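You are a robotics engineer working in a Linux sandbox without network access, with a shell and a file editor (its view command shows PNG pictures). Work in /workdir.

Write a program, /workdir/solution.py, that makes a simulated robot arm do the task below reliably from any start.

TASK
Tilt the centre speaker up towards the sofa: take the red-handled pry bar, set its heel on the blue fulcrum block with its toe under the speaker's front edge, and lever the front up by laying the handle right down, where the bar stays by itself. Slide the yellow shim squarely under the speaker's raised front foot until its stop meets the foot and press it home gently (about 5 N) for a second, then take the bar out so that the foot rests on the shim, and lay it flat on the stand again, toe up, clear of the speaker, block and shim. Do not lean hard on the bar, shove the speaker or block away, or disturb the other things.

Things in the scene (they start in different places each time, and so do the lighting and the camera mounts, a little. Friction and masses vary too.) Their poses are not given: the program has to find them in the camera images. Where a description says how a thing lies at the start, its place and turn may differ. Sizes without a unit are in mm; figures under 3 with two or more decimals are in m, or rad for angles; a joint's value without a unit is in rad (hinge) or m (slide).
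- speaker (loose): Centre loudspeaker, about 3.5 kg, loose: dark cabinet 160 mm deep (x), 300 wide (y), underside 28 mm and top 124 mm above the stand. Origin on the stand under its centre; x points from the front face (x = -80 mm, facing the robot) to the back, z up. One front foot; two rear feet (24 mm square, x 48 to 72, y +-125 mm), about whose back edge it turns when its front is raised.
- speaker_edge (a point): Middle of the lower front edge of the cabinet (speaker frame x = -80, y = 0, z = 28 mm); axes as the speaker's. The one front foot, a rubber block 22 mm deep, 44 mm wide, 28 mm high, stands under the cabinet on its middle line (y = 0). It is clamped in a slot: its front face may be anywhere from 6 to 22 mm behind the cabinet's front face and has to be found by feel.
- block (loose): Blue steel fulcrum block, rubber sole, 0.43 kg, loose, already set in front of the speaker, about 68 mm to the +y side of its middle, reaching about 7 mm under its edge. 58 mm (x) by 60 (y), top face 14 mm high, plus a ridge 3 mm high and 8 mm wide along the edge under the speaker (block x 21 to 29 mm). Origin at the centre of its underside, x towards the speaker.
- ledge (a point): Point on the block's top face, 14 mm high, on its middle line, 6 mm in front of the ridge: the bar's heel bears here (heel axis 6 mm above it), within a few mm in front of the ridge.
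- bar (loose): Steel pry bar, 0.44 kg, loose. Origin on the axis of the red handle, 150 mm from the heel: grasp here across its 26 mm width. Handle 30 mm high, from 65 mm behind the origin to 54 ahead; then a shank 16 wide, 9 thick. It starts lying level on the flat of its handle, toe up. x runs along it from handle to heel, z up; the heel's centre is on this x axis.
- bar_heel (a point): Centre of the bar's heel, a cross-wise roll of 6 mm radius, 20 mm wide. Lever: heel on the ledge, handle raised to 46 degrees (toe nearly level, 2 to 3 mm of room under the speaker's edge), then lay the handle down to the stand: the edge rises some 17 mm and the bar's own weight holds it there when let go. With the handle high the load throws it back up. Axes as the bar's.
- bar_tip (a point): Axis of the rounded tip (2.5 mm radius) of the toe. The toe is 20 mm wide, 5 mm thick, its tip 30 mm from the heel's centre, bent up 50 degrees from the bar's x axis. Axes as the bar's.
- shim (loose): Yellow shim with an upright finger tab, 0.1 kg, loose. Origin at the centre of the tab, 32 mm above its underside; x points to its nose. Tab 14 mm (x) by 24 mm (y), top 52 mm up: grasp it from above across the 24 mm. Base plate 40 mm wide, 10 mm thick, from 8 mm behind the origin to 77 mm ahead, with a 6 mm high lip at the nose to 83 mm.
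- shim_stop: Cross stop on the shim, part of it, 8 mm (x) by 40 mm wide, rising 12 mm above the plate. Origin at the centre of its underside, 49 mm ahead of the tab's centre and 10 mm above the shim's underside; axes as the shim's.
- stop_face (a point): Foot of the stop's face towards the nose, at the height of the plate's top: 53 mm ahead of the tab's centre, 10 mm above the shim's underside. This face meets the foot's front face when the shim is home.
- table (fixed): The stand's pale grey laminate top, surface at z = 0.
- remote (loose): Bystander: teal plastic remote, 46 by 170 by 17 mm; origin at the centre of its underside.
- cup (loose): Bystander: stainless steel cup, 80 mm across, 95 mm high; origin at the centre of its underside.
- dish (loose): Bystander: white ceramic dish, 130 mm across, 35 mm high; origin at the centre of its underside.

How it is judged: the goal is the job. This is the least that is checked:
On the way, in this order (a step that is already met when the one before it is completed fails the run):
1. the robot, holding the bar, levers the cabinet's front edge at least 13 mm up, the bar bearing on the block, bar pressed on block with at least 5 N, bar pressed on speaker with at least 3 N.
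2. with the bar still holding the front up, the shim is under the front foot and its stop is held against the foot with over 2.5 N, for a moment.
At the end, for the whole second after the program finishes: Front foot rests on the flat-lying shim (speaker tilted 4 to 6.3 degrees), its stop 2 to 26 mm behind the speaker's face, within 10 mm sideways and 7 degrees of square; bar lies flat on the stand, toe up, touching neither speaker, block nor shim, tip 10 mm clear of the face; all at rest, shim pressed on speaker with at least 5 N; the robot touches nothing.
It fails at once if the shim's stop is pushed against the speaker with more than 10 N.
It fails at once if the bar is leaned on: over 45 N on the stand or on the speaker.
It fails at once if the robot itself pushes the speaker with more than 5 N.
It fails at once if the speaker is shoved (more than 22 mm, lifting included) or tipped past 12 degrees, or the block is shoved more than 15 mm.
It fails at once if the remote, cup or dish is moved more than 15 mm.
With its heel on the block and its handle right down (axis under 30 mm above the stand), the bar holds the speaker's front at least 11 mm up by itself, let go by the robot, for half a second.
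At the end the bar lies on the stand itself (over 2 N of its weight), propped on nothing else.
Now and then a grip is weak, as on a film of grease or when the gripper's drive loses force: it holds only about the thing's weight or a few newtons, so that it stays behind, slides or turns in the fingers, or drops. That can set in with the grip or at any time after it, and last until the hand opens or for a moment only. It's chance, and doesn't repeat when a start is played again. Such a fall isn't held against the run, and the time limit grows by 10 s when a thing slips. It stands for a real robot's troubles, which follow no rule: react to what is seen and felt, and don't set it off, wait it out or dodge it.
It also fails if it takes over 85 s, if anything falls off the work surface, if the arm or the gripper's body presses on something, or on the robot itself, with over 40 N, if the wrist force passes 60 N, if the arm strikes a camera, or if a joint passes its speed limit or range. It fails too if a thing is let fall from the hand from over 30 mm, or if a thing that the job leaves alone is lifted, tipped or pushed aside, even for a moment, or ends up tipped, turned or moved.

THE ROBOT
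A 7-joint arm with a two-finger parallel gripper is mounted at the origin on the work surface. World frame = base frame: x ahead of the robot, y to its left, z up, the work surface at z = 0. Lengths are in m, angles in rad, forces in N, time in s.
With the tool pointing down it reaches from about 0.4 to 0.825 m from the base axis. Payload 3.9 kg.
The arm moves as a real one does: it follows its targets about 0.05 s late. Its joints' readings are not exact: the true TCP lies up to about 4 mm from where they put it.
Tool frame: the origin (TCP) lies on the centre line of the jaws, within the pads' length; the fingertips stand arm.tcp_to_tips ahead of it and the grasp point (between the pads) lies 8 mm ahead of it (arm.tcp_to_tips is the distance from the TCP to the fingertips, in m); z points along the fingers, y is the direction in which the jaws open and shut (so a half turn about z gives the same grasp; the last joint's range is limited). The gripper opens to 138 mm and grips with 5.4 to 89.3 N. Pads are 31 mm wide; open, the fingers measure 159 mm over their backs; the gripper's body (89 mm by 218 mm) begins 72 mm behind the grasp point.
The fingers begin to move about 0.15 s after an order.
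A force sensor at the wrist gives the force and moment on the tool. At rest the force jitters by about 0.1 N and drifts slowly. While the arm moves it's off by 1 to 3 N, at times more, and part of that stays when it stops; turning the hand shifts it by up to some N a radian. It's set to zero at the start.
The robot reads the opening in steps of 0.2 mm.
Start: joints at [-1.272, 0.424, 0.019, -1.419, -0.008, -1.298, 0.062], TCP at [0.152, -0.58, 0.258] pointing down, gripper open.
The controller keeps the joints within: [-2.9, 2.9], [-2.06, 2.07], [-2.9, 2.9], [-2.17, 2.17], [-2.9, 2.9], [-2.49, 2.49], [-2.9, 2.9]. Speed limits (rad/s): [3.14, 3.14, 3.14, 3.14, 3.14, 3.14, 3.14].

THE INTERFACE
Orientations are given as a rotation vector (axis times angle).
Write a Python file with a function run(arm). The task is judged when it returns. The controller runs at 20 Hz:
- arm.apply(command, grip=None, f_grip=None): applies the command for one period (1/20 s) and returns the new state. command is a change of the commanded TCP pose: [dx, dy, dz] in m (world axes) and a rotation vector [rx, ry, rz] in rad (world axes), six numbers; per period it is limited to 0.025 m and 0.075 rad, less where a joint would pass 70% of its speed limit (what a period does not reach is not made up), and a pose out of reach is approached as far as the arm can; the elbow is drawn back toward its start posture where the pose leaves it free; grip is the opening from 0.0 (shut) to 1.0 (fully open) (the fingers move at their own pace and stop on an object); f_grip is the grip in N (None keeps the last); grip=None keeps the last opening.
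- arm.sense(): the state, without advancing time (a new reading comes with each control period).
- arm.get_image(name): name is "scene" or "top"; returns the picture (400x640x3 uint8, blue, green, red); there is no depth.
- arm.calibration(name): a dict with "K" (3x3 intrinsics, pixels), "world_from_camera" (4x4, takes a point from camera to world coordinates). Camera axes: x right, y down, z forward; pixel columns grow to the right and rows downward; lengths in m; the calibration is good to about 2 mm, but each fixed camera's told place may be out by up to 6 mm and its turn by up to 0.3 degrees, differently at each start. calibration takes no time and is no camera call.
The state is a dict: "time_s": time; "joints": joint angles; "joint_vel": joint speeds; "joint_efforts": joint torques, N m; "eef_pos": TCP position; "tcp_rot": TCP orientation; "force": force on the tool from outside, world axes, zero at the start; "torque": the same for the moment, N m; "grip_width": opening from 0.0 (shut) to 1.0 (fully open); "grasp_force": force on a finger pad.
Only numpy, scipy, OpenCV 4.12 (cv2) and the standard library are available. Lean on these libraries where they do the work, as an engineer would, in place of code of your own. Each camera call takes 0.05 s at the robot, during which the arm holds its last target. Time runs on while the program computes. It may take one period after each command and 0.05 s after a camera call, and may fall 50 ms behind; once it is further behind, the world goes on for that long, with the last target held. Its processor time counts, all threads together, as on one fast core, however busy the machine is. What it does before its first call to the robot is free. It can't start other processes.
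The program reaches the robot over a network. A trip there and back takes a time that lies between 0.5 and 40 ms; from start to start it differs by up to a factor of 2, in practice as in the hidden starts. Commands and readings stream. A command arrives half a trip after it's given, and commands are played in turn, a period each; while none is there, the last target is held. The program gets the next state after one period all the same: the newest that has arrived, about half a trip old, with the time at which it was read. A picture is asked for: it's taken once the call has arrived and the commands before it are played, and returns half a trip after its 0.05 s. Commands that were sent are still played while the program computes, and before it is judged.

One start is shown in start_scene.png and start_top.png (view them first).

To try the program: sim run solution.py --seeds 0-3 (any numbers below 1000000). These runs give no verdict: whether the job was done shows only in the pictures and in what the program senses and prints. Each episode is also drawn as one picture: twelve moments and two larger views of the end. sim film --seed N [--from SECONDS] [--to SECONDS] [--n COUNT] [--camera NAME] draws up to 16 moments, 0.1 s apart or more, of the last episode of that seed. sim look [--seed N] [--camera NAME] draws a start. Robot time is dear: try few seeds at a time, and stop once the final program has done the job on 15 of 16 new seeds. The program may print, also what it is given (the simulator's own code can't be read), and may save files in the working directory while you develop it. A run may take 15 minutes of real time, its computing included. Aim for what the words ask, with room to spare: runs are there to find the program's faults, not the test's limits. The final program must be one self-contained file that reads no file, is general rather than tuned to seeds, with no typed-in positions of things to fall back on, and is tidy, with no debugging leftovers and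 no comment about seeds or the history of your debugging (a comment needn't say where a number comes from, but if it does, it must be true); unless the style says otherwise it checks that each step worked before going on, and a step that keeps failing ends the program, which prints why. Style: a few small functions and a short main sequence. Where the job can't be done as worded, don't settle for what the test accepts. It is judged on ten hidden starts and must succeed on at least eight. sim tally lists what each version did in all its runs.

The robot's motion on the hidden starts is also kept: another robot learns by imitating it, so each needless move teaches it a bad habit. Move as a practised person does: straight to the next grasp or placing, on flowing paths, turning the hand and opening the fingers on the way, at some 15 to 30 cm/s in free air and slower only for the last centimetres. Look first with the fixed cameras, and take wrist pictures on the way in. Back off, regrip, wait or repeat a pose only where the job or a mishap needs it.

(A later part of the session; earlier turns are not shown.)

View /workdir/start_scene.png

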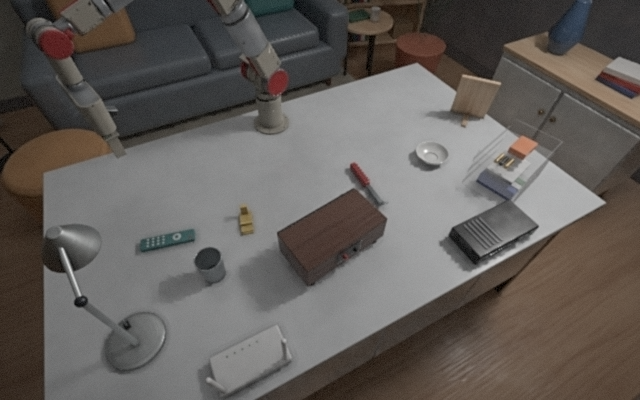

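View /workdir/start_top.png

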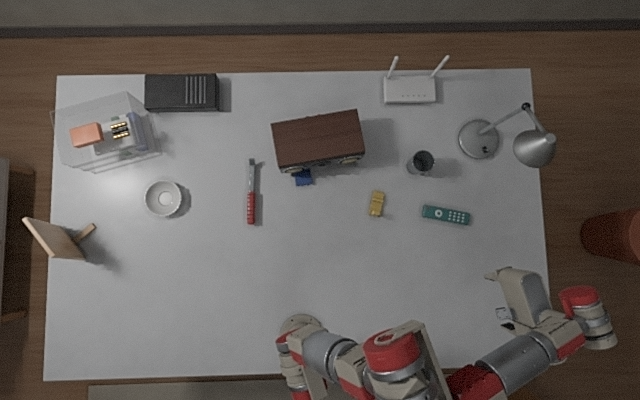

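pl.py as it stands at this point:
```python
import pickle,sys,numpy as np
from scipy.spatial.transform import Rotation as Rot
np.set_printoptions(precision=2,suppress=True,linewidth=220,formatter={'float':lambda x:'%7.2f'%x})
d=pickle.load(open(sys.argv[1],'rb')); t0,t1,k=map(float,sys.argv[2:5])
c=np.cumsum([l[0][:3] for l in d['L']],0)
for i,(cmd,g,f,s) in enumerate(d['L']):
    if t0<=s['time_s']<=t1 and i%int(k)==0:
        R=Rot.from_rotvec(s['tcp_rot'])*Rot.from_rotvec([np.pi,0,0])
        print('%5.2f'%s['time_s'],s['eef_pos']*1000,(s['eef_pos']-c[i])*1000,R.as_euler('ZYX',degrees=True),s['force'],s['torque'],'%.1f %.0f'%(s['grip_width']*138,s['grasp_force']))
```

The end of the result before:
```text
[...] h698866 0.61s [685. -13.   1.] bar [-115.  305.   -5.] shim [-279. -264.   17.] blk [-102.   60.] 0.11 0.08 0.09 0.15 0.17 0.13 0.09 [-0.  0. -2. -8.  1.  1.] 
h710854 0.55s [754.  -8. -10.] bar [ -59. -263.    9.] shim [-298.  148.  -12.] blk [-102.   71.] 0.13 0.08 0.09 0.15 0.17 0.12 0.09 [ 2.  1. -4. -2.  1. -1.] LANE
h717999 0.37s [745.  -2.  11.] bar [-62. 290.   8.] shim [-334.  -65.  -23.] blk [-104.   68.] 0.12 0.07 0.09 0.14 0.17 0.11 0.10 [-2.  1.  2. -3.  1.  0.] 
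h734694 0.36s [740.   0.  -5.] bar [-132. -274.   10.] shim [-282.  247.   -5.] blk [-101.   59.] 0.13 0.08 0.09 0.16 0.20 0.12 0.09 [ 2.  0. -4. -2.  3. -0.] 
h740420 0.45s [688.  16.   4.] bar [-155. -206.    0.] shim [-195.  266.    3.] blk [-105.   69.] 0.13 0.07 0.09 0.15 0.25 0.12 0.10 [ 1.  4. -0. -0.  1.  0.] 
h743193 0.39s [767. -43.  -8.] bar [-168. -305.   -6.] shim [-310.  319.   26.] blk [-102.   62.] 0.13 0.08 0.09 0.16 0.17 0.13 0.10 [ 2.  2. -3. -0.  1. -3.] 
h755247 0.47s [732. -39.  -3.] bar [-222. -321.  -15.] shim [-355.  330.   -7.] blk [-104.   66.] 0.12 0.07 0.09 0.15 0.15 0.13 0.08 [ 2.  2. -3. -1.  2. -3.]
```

```bash
cd /workdir; cat > go.sh <<'E'
cat solution.py wrap.py > dev.py; sim run dev.py --seeds $1
E
sh go.sh 0-1
```

```text
seed 0: ran (13.12 s, 0.2 s of it while the program computed)
  peaks (forces smoothed over 0.04 s; joint_speed as a share of its limit): {'wrist_N': 6.72, 'joint_speed': 0.3}
  printed:
    DBG clear_lane 0.3167
    Stopped: the heel did not find the ridge
    logs/550186.pkl
seed 1: ran (11.02 s, 0.15 s of it while the program computed)
  peaks (forces smoothed over 0.04 s; joint_speed as a share of its limit): {'wrist_N': 6.03, 'joint_speed': 0.59}
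  printed:
    DBG clear_lane 0.2667
    Stopped: the heel did not find the ridge
    logs/375126.pkl
seed 0 drawn, picture: /workdir/pics/film_35_0.png
seed 1 drawn, picture: /workdir/pics/film_35_1.png
2 run
```

```bash
cd /workdir; cat > pl.py <<'E'
import pickle,sys,numpy as np
from scipy.spatial.transform import Rotation as Rot
np.set_printoptions(suppress=True,linewidth=220,formatter={'float':lambda x:'%6.1f'%x})
d=pickle.load(open('logs/%s.pkl'%sys.argv[1],'rb')); t0,t1,k=map(float,sys.argv[2:5])
c=np.cumsum([l[0][:3] for l in d['L']],0)+[.152,-.58,.258]
print('t  pos | meas-cmd (yaw frame) | ypr | F | T*10 | gap grip')
for i,(cmd,g,f,s) in enumerate(d['L']):
    if t0<=s['time_s']<=t1 and i%int(k)==0:
        R=Rot.from_rotvec(s['tcp_rot'])*Rot.from_rotvec([np.pi,0,0]); e=R.as_euler('ZYX'); Y=Rot.from_rotvec([0,0,e[0]]).as_matrix()
        print('%5.2f'%s['time_s'],s['eef_pos']*1000,(s['eef_pos']-c[i])@Y*1000,e*57.3,s['force']@Y,s['torque']@Y*10,'%.1f %.0f'%(s['grip_width']*138,s['grasp_force']))
E
python3 pl.py 375126 7 12 2;python3 pl.py 550186 9.5 14 2
```

```text
t  pos | meas-cmd (yaw frame) | ypr | F | T*10 | gap grip
 7.02 [ 454.4  178.0  143.9] [  -2.5    0.0   -0.5] [   9.7   46.3    0.0] [  -0.8    2.4   -1.6] [  -0.8   -5.8    0.7] 25.8 80
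 7.12 [ 458.0  179.3  143.7] [  -1.8    0.7   -0.6] [   9.8   46.2    0.2] [  -0.7    3.9   -1.4] [  -0.5   -6.9    0.5] 25.8 80
 7.22 [ 460.8  180.4  143.8] [  -1.8    1.3   -0.6] [   9.9   46.2    0.3] [  -0.2    3.1   -2.7] [  -0.4   -7.4    0.5] 25.8 80
 7.32 [ 463.8  181.1  143.7] [  -1.7    1.5   -0.7] [  10.0   46.2    0.4] [  -0.9    2.4   -2.0] [   0.2   -7.1    0.5] 25.8 80
 7.42 [ 467.0  181.6  143.7] [  -1.0    1.5   -0.9] [  10.0   46.1    0.3] [   0.0    3.1   -3.1] [   0.7   -8.7    0.2] 25.8 80
 7.52 [ 469.4  181.8  143.6] [  -0.5    1.2   -0.9] [  10.1   46.1    0.3] [  -0.1    3.6   -2.7] [   1.0   -9.0    0.1] 25.8 80
 7.62 [ 471.3  181.3  143.6] [  -0.2    0.4   -0.8] [  10.4   46.1    0.5] [   0.3    3.5   -4.2] [   0.9  -10.2    0.4] 25.8 80
 7.72 [ 472.5  181.3  143.7] [  -0.2    0.2   -0.8] [  10.5   46.1    0.5] [   0.6    3.4   -3.1] [   1.4   -9.6    0.2] 25.8 80
 7.82 [ 473.8  181.5  143.6] [   0.0    0.2   -0.9] [  10.2   46.0    0.3] [   0.6    3.7   -3.4] [   1.3  -11.4    0.2] 25.8 80
 7.92 [ 474.9  181.5  143.6] [   0.0   -0.0   -0.7] [  10.1   46.1    0.2] [   0.5    3.3   -4.3] [   1.7  -11.6    0.1] 25.8 80
 8.02 [ 475.9  181.5  143.7] [  -0.1   -0.2   -0.7] [  10.0   46.1    0.1] [   0.9    3.7   -3.8] [   1.6  -11.4    0.0] 25.8 80
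 8.12 [ 477.1  181.5  143.7] [  -0.0   -0.4   -0.6] [   9.9   46.1    0.0] [   1.1    3.5   -4.4] [   1.1  -12.1    0.3] 25.8 80
 8.22 [ 478.0  181.5  143.7] [  -0.2   -0.5   -0.6] [   9.8   46.1   -0.0] [   1.1    3.8   -5.1] [   1.0  -11.6    0.3] 25.8 80
 8.32 [ 479.1  181.7  143.7] [  -0.2   -0.5   -0.5] [   9.8   46.1   -0.1] [   0.4    3.2   -4.4] [   0.8  -11.3    0.2] 25.8 80
 8.42 [ 480.2  181.9  143.7] [  -0.2   -0.5   -0.6] [   9.7   46.1   -0.1] [   1.0    3.3   -4.2] [   0.6  -11.8    0.3] 25.8 80
 8.52 [ 481.3  182.1  143.7] [  -0.1   -0.5   -0.4] [   9.7   46.1   -0.1] [   0.6    3.4   -4.5] [   0.7  -11.9    0.2] 25.8 80
 8.62 [ 482.2  182.4  143.8] [  -0.3   -0.4   -0.4] [   9.7   46.1   -0.1] [   0.6    3.6   -4.8] [   0.6  -11.2    0.3] 25.8 80
 8.72 [ 483.4  182.5  143.7] [  -0.2   -0.5   -0.4] [   9.7   46.1   -0.1] [   0.5    3.3   -4.6] [   0.9  -11.1    0.3] 25.8 80
 8.82 [ 484.5  182.7  143.7] [  -0.2   -0.5   -0.5] [   9.7   46.1   -0.1] [   0.6    2.9   -4.2] [   0.7  -11.1    0.3] 25.8 80
 8.92 [ 485.6  182.9  143.7] [  -0.2   -0.5   -0.5] [   9.7   46.1   -0.1] [   0.1    3.6   -4.5] [   0.7  -11.3    0.3] 25.8 80
 9.02 [ 486.6  183.1  143.7] [  -0.3   -0.4   -0.4] [   9.7   46.1   -0.1] [   0.5    3.1   -4.6] [   0.7  -10.8    0.3] 25.8 80
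 9.12 [ 487.7  183.3  143.7] [  -0.3   -0.4   -0.4] [   9.7   46.1   -0.1] [   0.5    3.0   -3.9] [   0.7  -10.6    0.3] 25.8 80
 9.22 [ 488.8  183.5  143.7] [  -0.2   -0.4   -0.4] [   9.6   46.1   -0.2] [   1.0    3.2   -3.8] [   0.7  -11.0    0.3] 25.8 80
 9.32 [ 489.9  183.7  143.7] [  -0.2   -0.5   -0.4] [   9.6   46.1   -0.2] [   0.6    3.6   -4.4] [   0.7  -10.8    0.4] 25.8 80
 9.42 [ 490.9  183.9  143.7] [  -0.3   -0.4   -0.4] [   9.6   46.1   -0.2] [   0.3    3.6   -4.1] [   0.7  -10.3    0.4] 25.8 80
 9.52 [ 492.1  184.1  143.6] [  -0.2   -0.4   -0.4] [   9.6   46.1   -0.2] [   0.6    3.3   -3.9] [   0.8  -10.6    0.4] 25.8 80
 9.62 [ 493.1  184.3  143.7] [  -0.3   -0.4   -0.5] [   9.6   46.1   -0.2] [   0.4    3.5   -3.7] [   0.7  -10.6    0.4] 25.8 80
 9.72 [ 494.3  184.5  143.6] [  -0.2   -0.4   -0.5] [   9.6   46.1   -0.2] [   1.0    3.2   -3.9] [   0.7  -10.8    0.3] 25.8 80
t  pos | meas-cmd (yaw frame) | ypr | F | T*10 | gap grip
 9.57 [ 473.6   35.0  142.0] [  -0.4   -0.4   -0.8] [ -11.3   46.0   -0.0] [  -4.0   -2.0    1.8] [   0.5   -6.9    0.6] 25.8 80
 9.67 [ 475.4   34.6  142.1] [  -0.2   -0.6   -0.9] [ -11.4   46.0   -0.1] [  -4.5   -2.6    1.8] [   0.0   -7.1    0.7] 25.8 80
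 9.77 [ 477.1   34.1  142.0] [   0.3   -0.6   -0.8] [ -11.4   46.0   -0.1] [  -4.2   -2.0    0.9] [  -0.1   -8.4    0.7] 25.8 80
 9.87 [ 478.0   34.0  142.1] [   0.1   -0.6   -0.8] [ -11.4   46.0   -0.1] [  -4.4   -2.3    0.6] [  -0.3   -8.2    0.8] 25.8 80
 9.97 [ 479.2   33.8  142.0] [   0.2   -0.5   -0.8] [ -11.5   46.0   -0.2] [  -4.6   -2.4    0.2] [  -0.3   -8.9    0.8] 25.8 80
10.07 [ 480.2   33.6  142.0] [   0.1   -0.6   -0.7] [ -11.5   46.0   -0.2] [  -4.0   -1.9    0.3] [   0.1   -8.9    0.7] 25.8 80
10.17 [ 481.3   33.3  142.1] [   0.2   -0.6   -0.6] [ -11.5   46.0   -0.2] [  -4.2   -1.6    0.3] [  -0.2   -9.4    0.7] 25.8 80
10.27 [ 482.4   33.2  142.1] [   0.1   -0.6   -0.6] [ -11.5   46.0   -0.2] [  -4.1   -2.1   -0.1] [  -0.3   -9.5    0.7] 25.8 80
10.37 [ 483.4   33.0  142.1] [   0.0   -0.5   -0.5] [ -11.5   46.0   -0.2] [  -3.9   -2.5    0.3] [  -0.2   -9.1    0.7] 25.8 80
10.47 [ 484.5   32.8  142.1] [   0.1   -0.5   -0.6] [ -11.5   46.0   -0.2] [  -3.4   -1.5    0.1] [  -0.1   -9.6    0.6] 25.8 80
10.57 [ 485.6   32.6  142.1] [   0.0   -0.5   -0.5] [ -11.6   46.0   -0.2] [  -3.8   -2.3    0.2] [  -0.2   -9.5    0.6] 25.8 80
10.67 [ 486.5   32.5  142.1] [  -0.1   -0.4   -0.5] [ -11.6   46.1   -0.3] [  -3.3   -2.2    0.8] [  -0.2   -9.4    0.7] 25.8 80
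10.77 [ 487.7   32.3  142.1] [   0.0   -0.4   -0.6] [ -11.6   46.0   -0.3] [  -4.1   -2.2    0.4] [  -0.2   -9.9    0.7] 25.8 80
10.87 [ 488.8   32.1  142.1] [  -0.0   -0.4   -0.5] [ -11.5   46.0   -0.2] [  -4.0   -2.3    0.3] [  -0.4   -9.5    0.7] 25.8 80
10.97 [ 489.7   31.9  142.1] [  -0.2   -0.4   -0.4] [ -11.5   46.1   -0.2] [  -3.9   -1.9    0.1] [  -0.6   -9.4    0.7] 25.8 80
11.07 [ 490.8   31.8  142.1] [  -0.1   -0.3   -0.4] [ -11.4   46.1   -0.2] [  -3.7   -2.0   -0.0] [  -0.6   -9.2    0.7] 25.8 80
11.17 [ 491.8   31.6  142.1] [  -0.2   -0.2   -0.3] [ -11.4   46.1   -0.1] [  -4.8   -2.2    0.2] [  -0.6   -8.8    0.8] 25.8 80
11.27 [ 492.9   31.5  142.1] [  -0.2   -0.2   -0.2] [ -11.3   46.1   -0.1] [  -4.5   -2.3    0.6] [  -0.6   -8.5    0.8] 25.8 80
11.37 [ 493.9   31.3  142.0] [  -0.3   -0.2   -0.4] [ -11.3   46.1   -0.1] [  -4.7   -2.4    0.4] [  -0.5   -8.4    0.8] 25.8 80
11.47 [ 495.1   31.1  142.1] [  -0.2   -0.2   -0.3] [ -11.3   46.1   -0.1] [  -4.4   -2.1    0.0] [  -0.3   -8.3    0.6] 25.8 80
11.57 [ 496.0   30.7  142.1] [  -0.3   -0.3   -0.4] [ -11.3   46.1   -0.1] [  -4.7   -1.7    0.9] [   0.1   -7.6    0.6] 25.8 80
11.67 [ 497.3   30.2  142.0] [  -0.1   -0.6   -0.5] [ -11.2   46.0   -0.0] [  -4.2   -2.3    1.0] [   0.1   -8.4    0.7] 25.8 80
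11.77 [ 498.4   29.7  142.1] [   0.0   -0.8   -0.4] [ -11.1   46.0    0.1] [  -4.1   -2.3    0.7] [   0.0   -8.3    0.7] 25.8 80
```

```bash
cd /workdir; python3 pl.py 375126 5.3 7.05 1;python3 pl.py 550186 7.3 9.6 1; cat > cmp.py <<'E'
import pickle,sys,numpy as np,cv2,solution as S
d=pickle.load(open('logs/%s.pkl'%sys.argv[1],'rb'))
class A:
    def calibration(s,n): return d['cal'][n]
    def get_image(s,n): return [i[2] for i in d['I'] if i[1]==n][0]
s=S.Scene(A()); print(s.speaker,s.block,s.bar,s.shim)
E
python3 cmp.py 375126; python3 cmp.py 550186; sim film --seed 1 --from 6 --to 11 --n 4 --camera top
```

```text
t  pos | meas-cmd (yaw frame) | ypr | F | T*10 | gap grip
 5.32 [ 417.0  100.1  151.2] [   0.5  -15.2   -6.3] [   8.6   38.6   -0.2] [   0.3    2.9   -5.4] [   0.7  -12.5    0.4] 25.8 80
 5.37 [ 418.3  111.9  153.2] [   0.3  -14.8   -6.2] [   8.7   39.7   -0.2] [   1.0    2.6   -6.6] [   1.0  -12.8    0.3] 25.8 80
 5.42 [ 419.8  123.7  155.0] [  -0.2  -14.0   -5.8] [   8.8   40.9   -0.2] [   1.2    2.8   -7.9] [   1.0  -12.8    0.2] 25.8 80
 5.47 [ 421.8  135.1  156.4] [  -0.9  -12.4   -5.2] [   8.9   41.9   -0.2] [   1.0    3.4   -5.9] [   1.1  -12.9    0.1] 25.8 80
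 5.52 [ 424.3  146.3  157.0] [  -1.8   -9.8   -4.5] [   9.1   42.9   -0.2] [   1.2    3.8   -4.2] [   1.1  -13.1    0.1] 25.8 80
 5.57 [ 427.4  157.0  156.9] [  -2.7   -6.1   -3.9] [   9.5   43.7   -0.2] [   5.0    4.0   -4.6] [   1.2  -13.5   -0.0] 25.8 80
 5.62 [ 431.2  166.7  155.8] [  -3.2   -1.6   -3.4] [  10.1   44.3    0.3] [   0.9    9.6   -6.0] [   5.2  -12.9   -3.9] 25.8 80
 5.67 [ 436.4  171.6  154.0] [  -2.8   -0.6   -3.4] [  10.4   44.7    0.5] [   2.5    4.4   -6.5] [   2.1  -14.5   -1.4] 25.8 80
 5.72 [ 441.6  174.3  152.0] [  -1.9   -0.4   -3.6] [   9.8   45.0   -0.0] [   1.6    3.7   -7.6] [   0.9  -14.8    0.0] 25.8 80
 5.77 [ 446.1  176.5  150.0] [  -0.8    0.2   -3.9] [   9.6   45.2   -0.2] [   2.7    4.1   -6.7] [   0.9  -15.3    0.0] 25.8 80
 5.82 [ 449.5  177.9  148.4] [   0.2    0.8   -4.3] [   9.6   45.3   -0.2] [   2.8    4.0   -7.8] [   1.3  -16.6   -0.1] 25.8 80
 5.87 [ 451.4  178.3  148.0] [   0.7    0.9   -4.0] [   9.6   45.5   -0.1] [   2.8    3.5   -6.8] [   1.1  -15.5   -0.0] 25.8 80
 5.92 [ 452.4  178.1  148.3] [   1.0    0.5   -3.4] [   9.6   45.7   -0.2] [   1.6    3.9   -6.8] [   1.0  -14.9    0.1] 25.8 80
 5.97 [ 453.1  177.6  148.7] [   1.4   -0.2   -2.9] [   9.6   45.7   -0.4] [   1.1    3.7   -6.8] [   0.9  -15.0    0.2] 25.8 80
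 6.02 [ 453.4  176.8  149.2] [   1.6   -1.0   -2.3] [   9.6   45.8   -0.5] [   2.1    2.6   -6.7] [  -0.6  -15.4    1.5] 25.8 80
 6.07 [ 453.3  176.8  149.8] [   1.4   -1.0   -1.1] [   9.7   45.8   -0.4] [   1.9    3.0   -5.5] [   0.8  -14.2    0.2] 25.8 80
 6.12 [ 453.1  176.9  149.7] [   1.3   -0.8   -0.5] [   9.8   45.9   -0.3] [   1.9    3.6   -6.2] [   0.9  -14.6    0.3] 25.8 80
 6.17 [ 452.8  177.0  149.3] [   1.0   -0.7   -0.2] [   9.8   45.9   -0.2] [   1.6    3.1   -6.8] [   0.9  -14.9    0.3] 25.8 80
 6.22 [ 452.6  177.0  148.8] [   0.8   -0.6    0.0] [   9.8   46.0   -0.2] [   1.5    3.8   -6.3] [   1.0  -15.0    0.2] 25.8 80
 6.27 [ 452.5  176.9  148.5] [   0.6   -0.7    0.4] [   9.8   46.1   -0.2] [   1.4    3.6   -6.3] [   0.9  -14.9    0.3] 25.8 80
 6.32 [ 452.3  176.7  148.0] [   0.4   -0.8    0.6] [   9.8   46.1   -0.2] [   1.2    3.4   -7.0] [   0.9  -14.9    0.4] 25.8 80
 6.37 [ 452.1  176.7  147.6] [   0.2   -0.9    0.9] [   9.8   46.2   -0.1] [   1.2    3.4   -7.0] [   0.7  -14.9    0.3] 25.8 80
 6.42 [ 451.9  176.6  147.1] [   0.0   -0.9    1.2] [   9.8   46.2   -0.2] [   1.5    3.5   -6.1] [   0.7  -14.5    0.4] 25.8 80
 6.47 [ 452.1  176.7  146.4] [   0.2   -0.8    1.1] [   9.8   46.2   -0.1] [   1.6    3.3   -6.7] [   0.7  -14.7    0.4] 25.8 80
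 6.52 [ 452.3  176.9  145.5] [   0.5   -0.7    0.9] [   9.8   46.1   -0.1] [   1.9    2.9   -6.6] [   0.7  -15.2    0.3] 25.8 80
 6.57 [ 452.5  177.0  144.7] [   0.7   -0.6    0.8] [   9.8   46.1   -0.1] [   1.8    3.7   -6.5] [   0.7  -14.9    0.4] 25.8 80
 6.62 [ 452.6  177.2  143.9] [   0.8   -0.5    0.8] [   9.8   46.1   -0.1] [   2.0    3.5   -6.8] [   0.8  -15.1    0.3] 25.8 80
 6.67 [ 452.5  177.2  143.6] [   0.7   -0.4    1.2] [   9.8   46.1   -0.1] [   1.4    3.1   -3.2] [   0.6  -12.4    0.4] 25.8 80
 6.72 [ 452.5  177.2  143.6] [   0.7   -0.4   -0.1] [   9.8   46.1   -0.1] [   1.2    3.0   -2.3] [   0.5  -11.3    0.5] 25.8 80
 6.77 [ 452.5  177.2  143.6] [   0.5   -0.4   -0.3] [   9.8   46.1   -0.1] [   1.8    3.2   -2.5] [   0.5  -12.0    0.4] 25.8 80
 6.82 [ 452.4  177.2  143.5] [  -0.1   -0.4   -0.4] [   9.8   46.1   -0.1] [   1.9    3.3   -3.0] [   0.6  -12.5    0.3] 25.8 80
 6.87 [ 452.4  177.2  143.5] [  -0.9   -0.4   -0.4] [   9.8   46.1   -0.1] [   1.5    3.3   -2.5] [   0.6  -12.0    0.5] 25.8 80
 6.92 [ 452.6  177.3  143.6] [  -1.6   -0.3   -0.3] [   9.7   46.2   -0.1] [  -0.8    3.2   -0.9] [  -0.5   -6.4    0.6] 25.8 80
 6.97 [ 453.1  177.5  143.9] [  -2.4   -0.2   -0.4] [   9.7   46.3   -0.1] [  -1.4    2.9   -0.3] [  -1.0   -4.3    0.8] 25.8 80
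 7.02 [ 454.4  178.0  143.9] [  -2.5    0.0   -0.5] [   9.7   46.3    0.0] [  -0.8    2.4   -1.6] [  -0.8   -5.8    0.7] 25.8 80
t  pos | meas-cmd (yaw frame) | ypr | F | T*10 | gap grip
 7.32 [ 431.6  160.5  139.0] [   3.1    6.9   -5.9] [ -11.6   33.2   -0.5] [  -1.8   -1.9   -2.9] [  -1.2  -10.7    1.3] 25.8 80
 7.37 [ 430.7  149.5  141.5] [   2.5    7.5   -5.6] [ -11.7   34.5   -0.5] [  -2.5   -1.8   -1.9] [  -0.5   -9.5    0.8] 25.8 80
 7.42 [ 430.1  138.7  143.9] [   2.0    8.4   -5.6] [ -11.7   35.7   -0.4] [  -4.9   -1.2   -1.7] [   0.3   -9.9    0.4] 25.8 80
 7.47 [ 429.7  127.4  146.0] [   1.7    8.8   -5.7] [ -11.7   36.8   -0.4] [  -4.3   -0.7   -2.6] [  -0.1  -11.0    0.6] 25.8 80
 7.52 [ 429.4  115.9  148.2] [   1.5    9.1   -5.6] [ -11.6   38.0   -0.4] [  -2.9   -1.8   -2.5] [  -0.0  -11.0    0.5] 25.8 80
 7.57 [ 429.1  104.4  150.3] [   1.2    9.2   -5.6] [ -11.6   39.1   -0.4] [  -2.7   -1.2   -3.6] [  -0.1  -11.3    0.7] 25.8 80
 7.62 [ 429.1   92.9  152.3] [   0.7    8.8   -5.3] [ -11.6   40.3   -0.4] [  -3.4   -2.1   -3.1] [  -0.0  -11.5    0.7] 25.8 80
 7.67 [ 429.5   81.5  153.9] [   0.0    7.8   -4.7] [ -11.7   41.4   -0.5] [  -4.9   -2.4   -3.4] [  -0.4  -11.4    0.9] 25.8 80
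 7.72 [ 430.8   70.5  155.0] [  -0.8    6.0   -4.0] [ -11.8   42.4   -0.5] [  -4.0   -1.6   -2.3] [  -0.5  -11.5    1.0] 25.8 80
 7.77 [ 433.3   60.0  155.3] [  -1.2    3.4   -3.2] [ -12.0   43.2   -0.6] [  -4.3   -2.5   -1.4] [  -0.6  -11.7    1.2] 25.8 80
 7.82 [ 436.8   51.2  154.6] [  -1.6    0.7   -2.6] [ -12.5   43.9   -1.0] [  -2.6   -3.0   -2.2] [  -2.3  -12.5    2.2] 25.8 80
 7.87 [ 441.0   45.1  153.3] [  -1.8   -0.7   -2.2] [ -12.4   44.5   -0.9] [  -2.5   -2.9   -0.8] [  -0.8  -12.6    1.6] 25.8 80
 7.92 [ 445.8   40.6  151.4] [  -1.3   -2.0   -2.3] [ -12.4   44.8   -0.9] [  -3.1   -0.8   -0.8] [  -0.6  -13.4    1.4] 25.8 80
 7.97 [ 450.4   37.3  149.2] [  -0.4   -3.2   -2.6] [ -12.4   45.0   -0.9] [  -2.0   -2.9   -2.0] [  -0.7  -14.2    1.6] 25.8 80
 8.02 [ 454.2   35.5  147.7] [   0.4   -3.8   -2.7] [ -12.4   45.2   -0.9] [  -1.7   -3.3   -2.6] [  -0.4  -14.7    1.2] 25.8 80
 8.07 [ 456.6   34.9  146.9] [   0.9   -3.9   -2.5] [ -12.3   45.5   -0.8] [  -2.4   -1.6   -2.1] [  -0.1  -14.0    0.9] 25.8 80
 8.12 [ 458.1   34.8  146.5] [   1.3   -3.7   -2.4] [ -12.2   45.6   -0.7] [  -2.3   -1.8   -1.9] [  -0.0  -14.0    0.7] 25.8 80
 8.17 [ 458.9   35.0  146.6] [   1.7   -3.3   -2.1] [ -12.1   45.7   -0.6] [  -2.7   -2.1   -2.0] [   0.1  -13.9    0.7] 25.8 80
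 8.22 [ 459.1   35.6  146.9] [   1.6   -2.7   -1.8] [ -11.9   45.8   -0.5] [  -3.0   -2.1   -1.7] [  -0.1  -13.6    0.8] 25.8 80
 8.27 [ 459.0   36.3  147.3] [   1.4   -2.0   -0.7] [ -11.7   45.8   -0.4] [  -2.7   -2.1   -1.6] [  -0.1  -13.0    0.8] 25.8 80
 8.32 [ 459.1   37.3  147.1] [   1.2   -1.1   -0.1] [ -11.4   45.9   -0.2] [  -3.0   -2.4   -1.4] [  -0.1  -13.2    0.7] 25.8 80
 8.37 [ 459.1   38.4  146.6] [   1.0    0.0    0.1] [ -11.1   45.9   -0.1] [  -2.8   -3.1   -2.3] [  -0.2  -13.8    0.8] 25.8 80
 8.42 [ 459.0   39.5  146.3] [   0.8    1.1    0.4] [ -10.9   46.0    0.1] [  -3.1   -2.1   -1.6] [  -0.1  -13.3    0.7] 25.8 80
 8.47 [ 459.0   40.7  145.9] [   0.5    2.2    0.7] [ -10.6   46.1    0.3] [  -3.1   -1.7   -1.8] [   0.4  -13.6    0.2] 25.8 80
 8.52 [ 458.7   41.4  145.5] [   0.1    2.9    1.0] [ -10.5   46.1    0.4] [  -3.2   -1.4   -1.9] [   0.2  -13.2    0.3] 25.8 80
 8.57 [ 458.6   41.7  145.1] [  -0.1    3.2    1.3] [ -10.5   46.2    0.3] [  -2.3   -1.9   -2.1] [  -0.2  -13.5    0.6] 25.8 80
 8.62 [ 458.6   41.9  144.4] [  -0.1    3.4    1.3] [ -10.5   46.2    0.2] [  -2.9   -2.9   -2.1] [  -0.3  -13.0    0.8] 25.8 80
 8.67 [ 458.9   42.1  143.5] [   0.2    3.6    1.1] [ -10.6   46.1    0.2] [  -2.5   -2.5   -2.7] [  -0.1  -14.0    0.6] 25.8 80
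 8.72 [ 459.1   42.2  142.6] [   0.3    3.8    1.0] [ -10.6   46.0    0.2] [  -2.7   -2.2   -1.5] [  -0.2  -13.5    0.7] 25.8 80
 8.77 [ 459.1   42.3  142.1] [   0.4    3.8    1.1] [ -10.6   46.0    0.1] [  -2.6   -1.7   -0.4] [  -0.2  -11.8    0.5] 25.8 80
 8.82 [ 459.0   42.3  142.0] [   0.2    3.9    1.7] [ -10.7   46.1    0.1] [  -3.8   -1.6    1.5] [  -0.1   -8.8    0.6] 25.8 80
 8.87 [ 459.0   42.4  141.8] [   0.2    4.0   -0.1] [ -10.7   46.1    0.2] [  -4.0   -1.8    2.9] [   0.0   -8.2    0.5] 25.8 80
 8.92 [ 459.0   42.2  141.9] [   0.0    3.7   -0.4] [ -10.6   46.1    0.4] [  -3.7   -1.8    3.0] [   0.1   -8.4    0.6] 25.8 80
 8.97 [ 458.9   41.7  141.9] [  -0.5    3.3   -0.5] [ -10.4   46.1    0.6] [  -4.2   -2.7    3.5] [  -0.2   -7.9    0.9] 25.8 80
 9.02 [ 458.9   41.5  142.0] [  -1.2    3.0   -0.6] [ -10.3   46.1    0.7] [  -4.0   -2.1    3.1] [  -0.2   -7.8    0.8] 25.8 80
 9.07 [ 458.9   41.4  142.0] [  -2.2    3.0   -0.6] [ -10.3   46.1    0.8] [  -4.5   -2.7    3.4] [   0.2   -7.7    1.1] 25.8 80
 9.12 [ 459.3   41.6  142.1] [  -3.1    3.2   -0.5] [ -10.4   46.3    0.8] [  -5.1   -1.7    4.3] [   1.2   -5.1    0.1] 25.8 80
 9.17 [ 460.0   41.3  142.5] [  -3.8    3.1   -0.4] [ -10.5   46.4    0.8] [  -5.9   -0.7    3.4] [   2.4   -2.8   -0.3] 25.8 80
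 9.22 [ 461.6   40.6  142.5] [  -3.7    2.7   -0.3] [ -10.6   46.4    0.7] [  -5.9   -1.9    2.7] [   2.0   -3.3    0.2] 25.8 80
 9.27 [ 463.6   39.5  142.3] [  -3.0    2.0   -0.4] [ -10.7   46.3    0.5] [  -4.5   -1.2    3.3] [   1.9   -3.9    0.3] 25.8 80
 9.32 [ 465.5   38.5  142.2] [  -2.5    1.4   -0.7] [ -10.9   46.2    0.4] [  -5.1   -1.4    2.7] [   1.8   -4.1    0.3] 25.8 80
 9.37 [ 467.2   37.7  142.2] [  -2.1    1.0   -0.7] [ -11.0   46.2    0.3] [  -4.8   -1.2    2.3] [   1.3   -5.1    0.3] 25.8 80
 9.42 [ 469.1   37.0  142.1] [  -1.6    0.6   -0.8] [ -11.1   46.1    0.2] [  -4.8   -1.6    2.6] [   1.3   -5.5    0.4] 25.8 80
 9.47 [ 470.7   36.2  142.1] [  -1.2    0.1   -0.9] [ -11.2   46.1    0.1] [  -4.5   -2.1    2.4] [   1.2   -5.7    0.4] 25.8 80
 9.52 [ 472.2   35.5  142.1] [  -0.8   -0.2   -0.9] [ -11.3   46.1    0.0] [  -4.8   -1.7    1.4] [   0.8   -6.5    0.5] 25.8 80
 9.57 [ 473.6   35.0  142.0] [  -0.4   -0.4   -0.8] [ -11.3   46.0   -0.0] [  -4.0   -2.0    1.8] [   0.5   -6.9    0.6] 25.8 80
[0.68014058 0.15028791 0.         0.1719795  0.        ] [0.56732878 0.19757284 0.         0.1719795  0.        ] [ 0.54677047 -0.17864241  0.015       0.12109047  0.        ] [ 0.44704929  0.34245265  0.032      -0.15039779  0.        ]
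[ 0.65615974 -0.07578805  0.         -0.19556843  0.        ] [ 0.57044288  0.01630048  0.         -0.19556843  0.        ] [ 0.5916991   0.29194826  0.015      -0.30688245  0.        ] [ 0.48711245 -0.34489693  0.032      -0.12325585  0.        ]
picture: /workdir/pics/part_0_1.png
```

```bash
cd /workdir; python3 pl.py 375126 2.2 5.3 2
```

View /workdir/pics/part_0_1.png

```text
t  pos | meas-cmd (yaw frame) | ypr | F | T*10 | gap grip
 2.22 [ 395.6 -241.3  147.9] [   4.0   -4.4    9.3] [  -2.3   -0.4    0.0] [   2.9    4.0   -1.9] [   1.0   -0.6    0.5] 62.0 0
 2.32 [ 398.1 -221.9  134.1] [   3.3   -3.0   13.7] [   1.6   -0.4   -0.2] [   2.9    4.4    1.9] [   1.1   -0.4    0.5] 62.0 0
 2.42 [ 399.5 -205.7  114.7] [   3.0    0.3   15.6] [   4.7   -0.3   -0.1] [   0.1    1.8    1.9] [   0.6    0.6    0.5] 62.0 0
 2.52 [ 402.7 -194.1   92.2] [   5.8    4.6   16.5] [   6.9   -0.4   -0.1] [   1.5    5.1    2.5] [   1.5   -0.7    0.6] 62.0 0
 2.62 [ 403.0 -189.8   68.9] [   6.2    6.5   15.0] [   7.9   -0.4   -0.0] [   2.3    4.1    1.6] [   0.9   -0.2    0.6] 62.0 0
 2.72 [ 403.1 -188.8   49.4] [   6.3    7.2   11.2] [   8.1   -0.3    0.1] [   1.3    2.2   -0.4] [   0.5   -0.1    0.6] 62.0 0
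 2.82 [ 403.0 -189.3   37.4] [   6.1    6.6    7.0] [   8.0   -0.3    0.0] [   0.6    3.6    0.3] [   1.0   -0.3    0.6] 62.0 0
 2.92 [ 402.2 -192.1   31.7] [   5.0    4.1    3.5] [   7.8   -0.3   -0.1] [   0.6    2.8   -0.5] [   0.2   -0.1    0.6] 62.0 0
 3.02 [ 400.1 -193.9   29.5] [   2.6    2.6    1.5] [   7.5   -0.1   -0.0] [   1.1    3.1   -0.3] [   0.3   -0.1    0.6] 62.0 0
 3.12 [ 398.1 -194.9   28.3] [   0.5    1.9    0.3] [   7.2    0.0    0.0] [   1.4    3.0    0.1] [   0.3   -0.2    0.6] 62.0 0
 3.22 [ 396.5 -195.3   27.4] [  -1.2    1.6   -0.6] [   7.1    0.1    0.1] [   1.5    3.3   -0.2] [   0.3   -0.2    0.6] 57.5 0
 3.32 [ 395.7 -196.1   26.7] [  -2.1    0.9   -1.3] [   6.8    0.1    0.1] [   0.1    1.7    0.3] [  -1.7    0.5   -0.2] 34.6 0
 3.42 [ 395.8 -197.2   26.7] [  -2.1   -0.2   -1.3] [   6.4    0.1    0.1] [   1.9    4.6   -0.7] [   0.0   -0.5   -3.5] 25.8 80
 3.52 [ 395.9 -197.6   26.8] [  -2.0   -0.7   -1.3] [   6.6    0.1    0.1] [   0.5    3.3   -1.7] [   0.7    0.3    0.6] 25.8 80
 3.62 [ 396.1 -197.6   27.4] [  -1.9   -0.6   -2.6] [   6.5    0.3    0.1] [   1.7    3.5   -4.4] [   0.7    0.2    0.7] 25.8 80
 3.72 [ 396.2 -197.8   30.5] [  -2.1   -0.9   -6.2] [   6.6    1.0    0.2] [   1.4    3.4   -4.3] [   0.4   -0.1    0.6] 25.8 80
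 3.82 [ 394.6 -197.6   37.8] [  -4.4   -1.3  -12.1] [   6.3    2.8    0.4] [   1.2    2.1   -7.3] [  -1.1    1.7    0.4] 25.8 80
 3.92 [ 395.2 -194.9   52.5] [  -4.8   -2.9  -14.2] [   6.4    5.5    0.5] [  -1.7    3.6   -6.5] [  -0.1    0.9    0.7] 25.8 80
 4.02 [ 400.5 -189.2   69.0] [  -0.9   -8.2  -12.8] [   6.4    7.9    0.2] [   1.9    1.6   -5.0] [  -2.2   -3.0    0.9] 25.8 80
 4.12 [ 401.1 -175.0   82.0] [  -1.1  -11.2  -10.5] [   6.6   10.9    0.2] [   2.2    1.8   -2.9] [  -0.4   -2.3    0.7] 25.8 80
 4.22 [ 400.6 -156.5   91.2] [  -1.9  -14.3   -8.4] [   6.5   13.4    0.1] [   1.4    1.3   -4.4] [  -0.6   -2.9    0.6] 25.8 80
 4.32 [ 400.9 -134.6   99.1] [  -1.9  -15.4   -6.4] [   6.7   15.7    0.0] [   2.6    2.4   -5.9] [   0.7   -4.2    0.5] 25.8 80
 4.42 [ 402.4 -111.8  106.1] [  -0.9  -15.9   -5.1] [   7.0   17.8   -0.2] [   2.3    2.2   -4.3] [   0.3   -5.5    0.5] 25.8 80
 4.52 [ 403.1  -88.4  111.9] [  -0.8  -15.7   -5.0] [   7.2   20.1   -0.2] [   2.8    3.6   -4.2] [   0.7   -5.9    0.5] 25.8 80
 4.62 [ 404.3  -65.0  117.5] [  -0.5  -15.7   -5.0] [   7.4   22.4   -0.2] [   2.5    3.1   -4.8] [   0.4   -6.9    0.5] 25.8 80
 4.72 [ 405.5  -41.6  122.8] [  -0.3  -15.6   -5.2] [   7.6   24.7   -0.2] [   2.4    1.8   -5.3] [   0.6   -7.8    0.5] 25.8 80
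 4.82 [ 407.0  -18.1  127.9] [  -0.1  -15.6   -5.4] [   7.7   27.0   -0.2] [   1.3    3.2   -6.0] [   0.6   -8.6    0.4] 25.8 80
 4.92 [ 408.6    5.3  132.9] [   0.0  -15.6   -5.5] [   7.9   29.3   -0.2] [   1.0    3.7   -6.4] [   0.6   -9.4    0.4] 25.8 80
 5.02 [ 410.5   29.0  137.7] [   0.2  -15.5   -5.7] [   8.1   31.6   -0.2] [   0.9    1.8   -4.2] [   0.7  -10.3    0.5] 25.8 80
 5.12 [ 412.5   52.6  142.3] [   0.3  -15.5   -5.9] [   8.2   33.9   -0.2] [   1.4    2.6   -6.0] [   0.7  -11.0    0.5] 25.8 80
 5.22 [ 414.7   76.3  146.8] [   0.4  -15.4   -6.1] [   8.4   36.3   -0.2] [   1.9    4.1   -6.6] [   0.7  -11.8    0.4] 25.8 80
```

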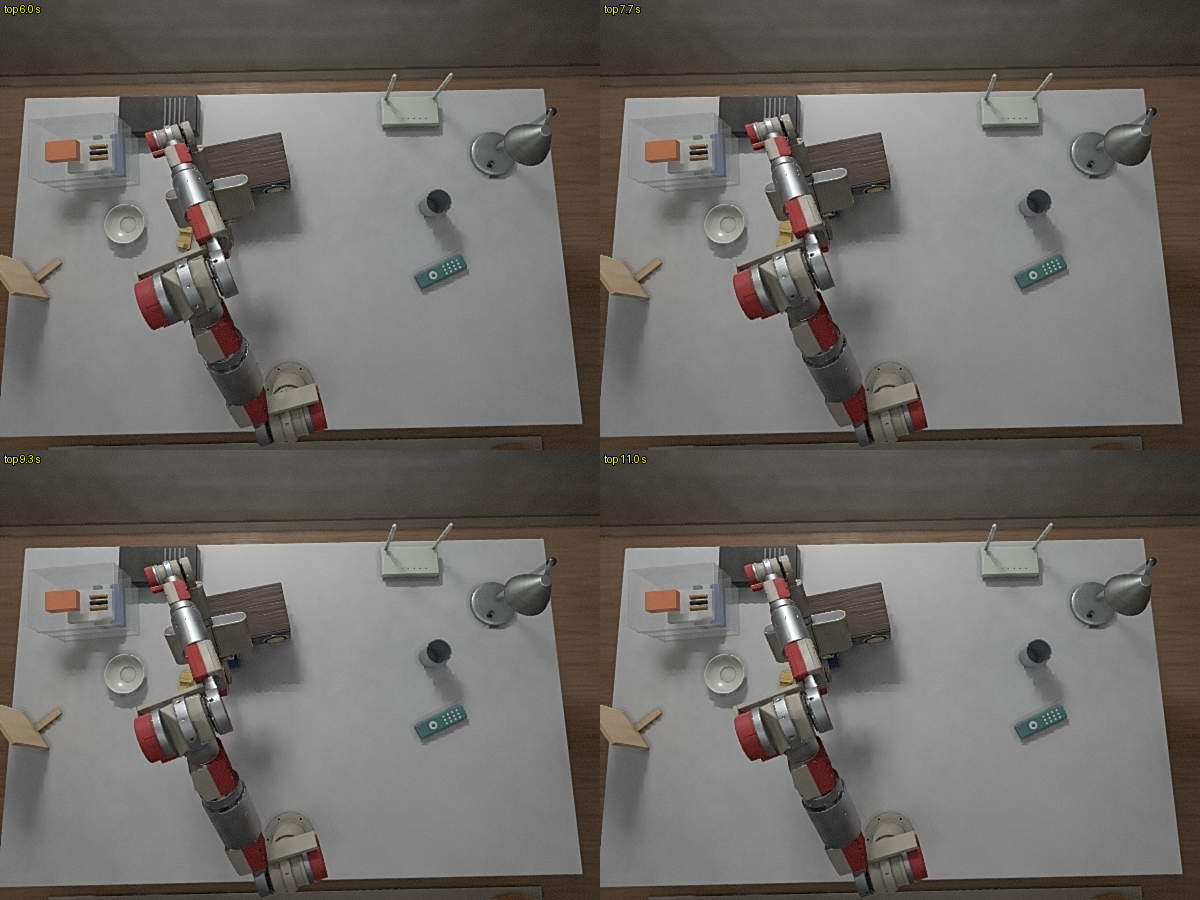

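```bash
cd /workdir; cat > exp2.py <<'E'
def run(arm):
    np.set_printoptions(precision=4,suppress=True)
    scene,hand=Scene(arm),Hand(arm)
    take_bar(hand,scene.bar,scene.bar,0.062)
    print('offset',hand.offset,hand.tilt); scene.snap()
    b=scene.bar
    for p in (12,46,28,12):
        hand.move(np.r_[hand.pose[:2],.03,b[3],hand.pose[4]*.7+.3*np.radians(p)],np.r_[b[:2],.018,b[3],np.radians(p)])
        scene.snap()
        c=hand.touch_down(.006,.012); print(p,c[2]*1000-6,np.degrees(c[4]))
    hand.move(np.r_[b[:2],.022,b[3],0]); scene.snap()
    c=hand.touch_down(.015,.012); print(0,c[2]*1000-15,np.degrees(c[4]))
    hand.open(); hand.move(hand.pose+.15*UP,np.r_[.4,.15,.2,0,0]); scene.snap(); print(b,scene.find('bar','red',HANDLE,BAR_Z))
E
cat solution.py exp2.py wrap.py > dev.py; sim run dev.py --seeds 1
```

```text
seed 1: ran (15.72 s, 0.45 s of it while the program computed)
  peaks (forces smoothed over 0.04 s; joint_speed as a share of its limit): {'wrist_N': 5.59, 'joint_speed': 0.59}
  printed:
    offset [ 0.1522  0.     -0.0114] 0.0018208185553780787
    12 9.121570296073715 12.081086498134358
    46 5.939200857692441 46.072312398776816
    28 8.086771378354374 27.68241121783876
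    12 8.711375121471832 11.690587674634518
    0 4.560795278408776 -0.28159912842415186
    [ 0.5468 -0.1786  0.015   0.1211  0.    ] [ 0.5463 -0.1701  0.015   0.1402  0.    ]
    logs/375126.pkl
seed 1 drawn, picture: /workdir/pics/film_36_1.png
1 run
```

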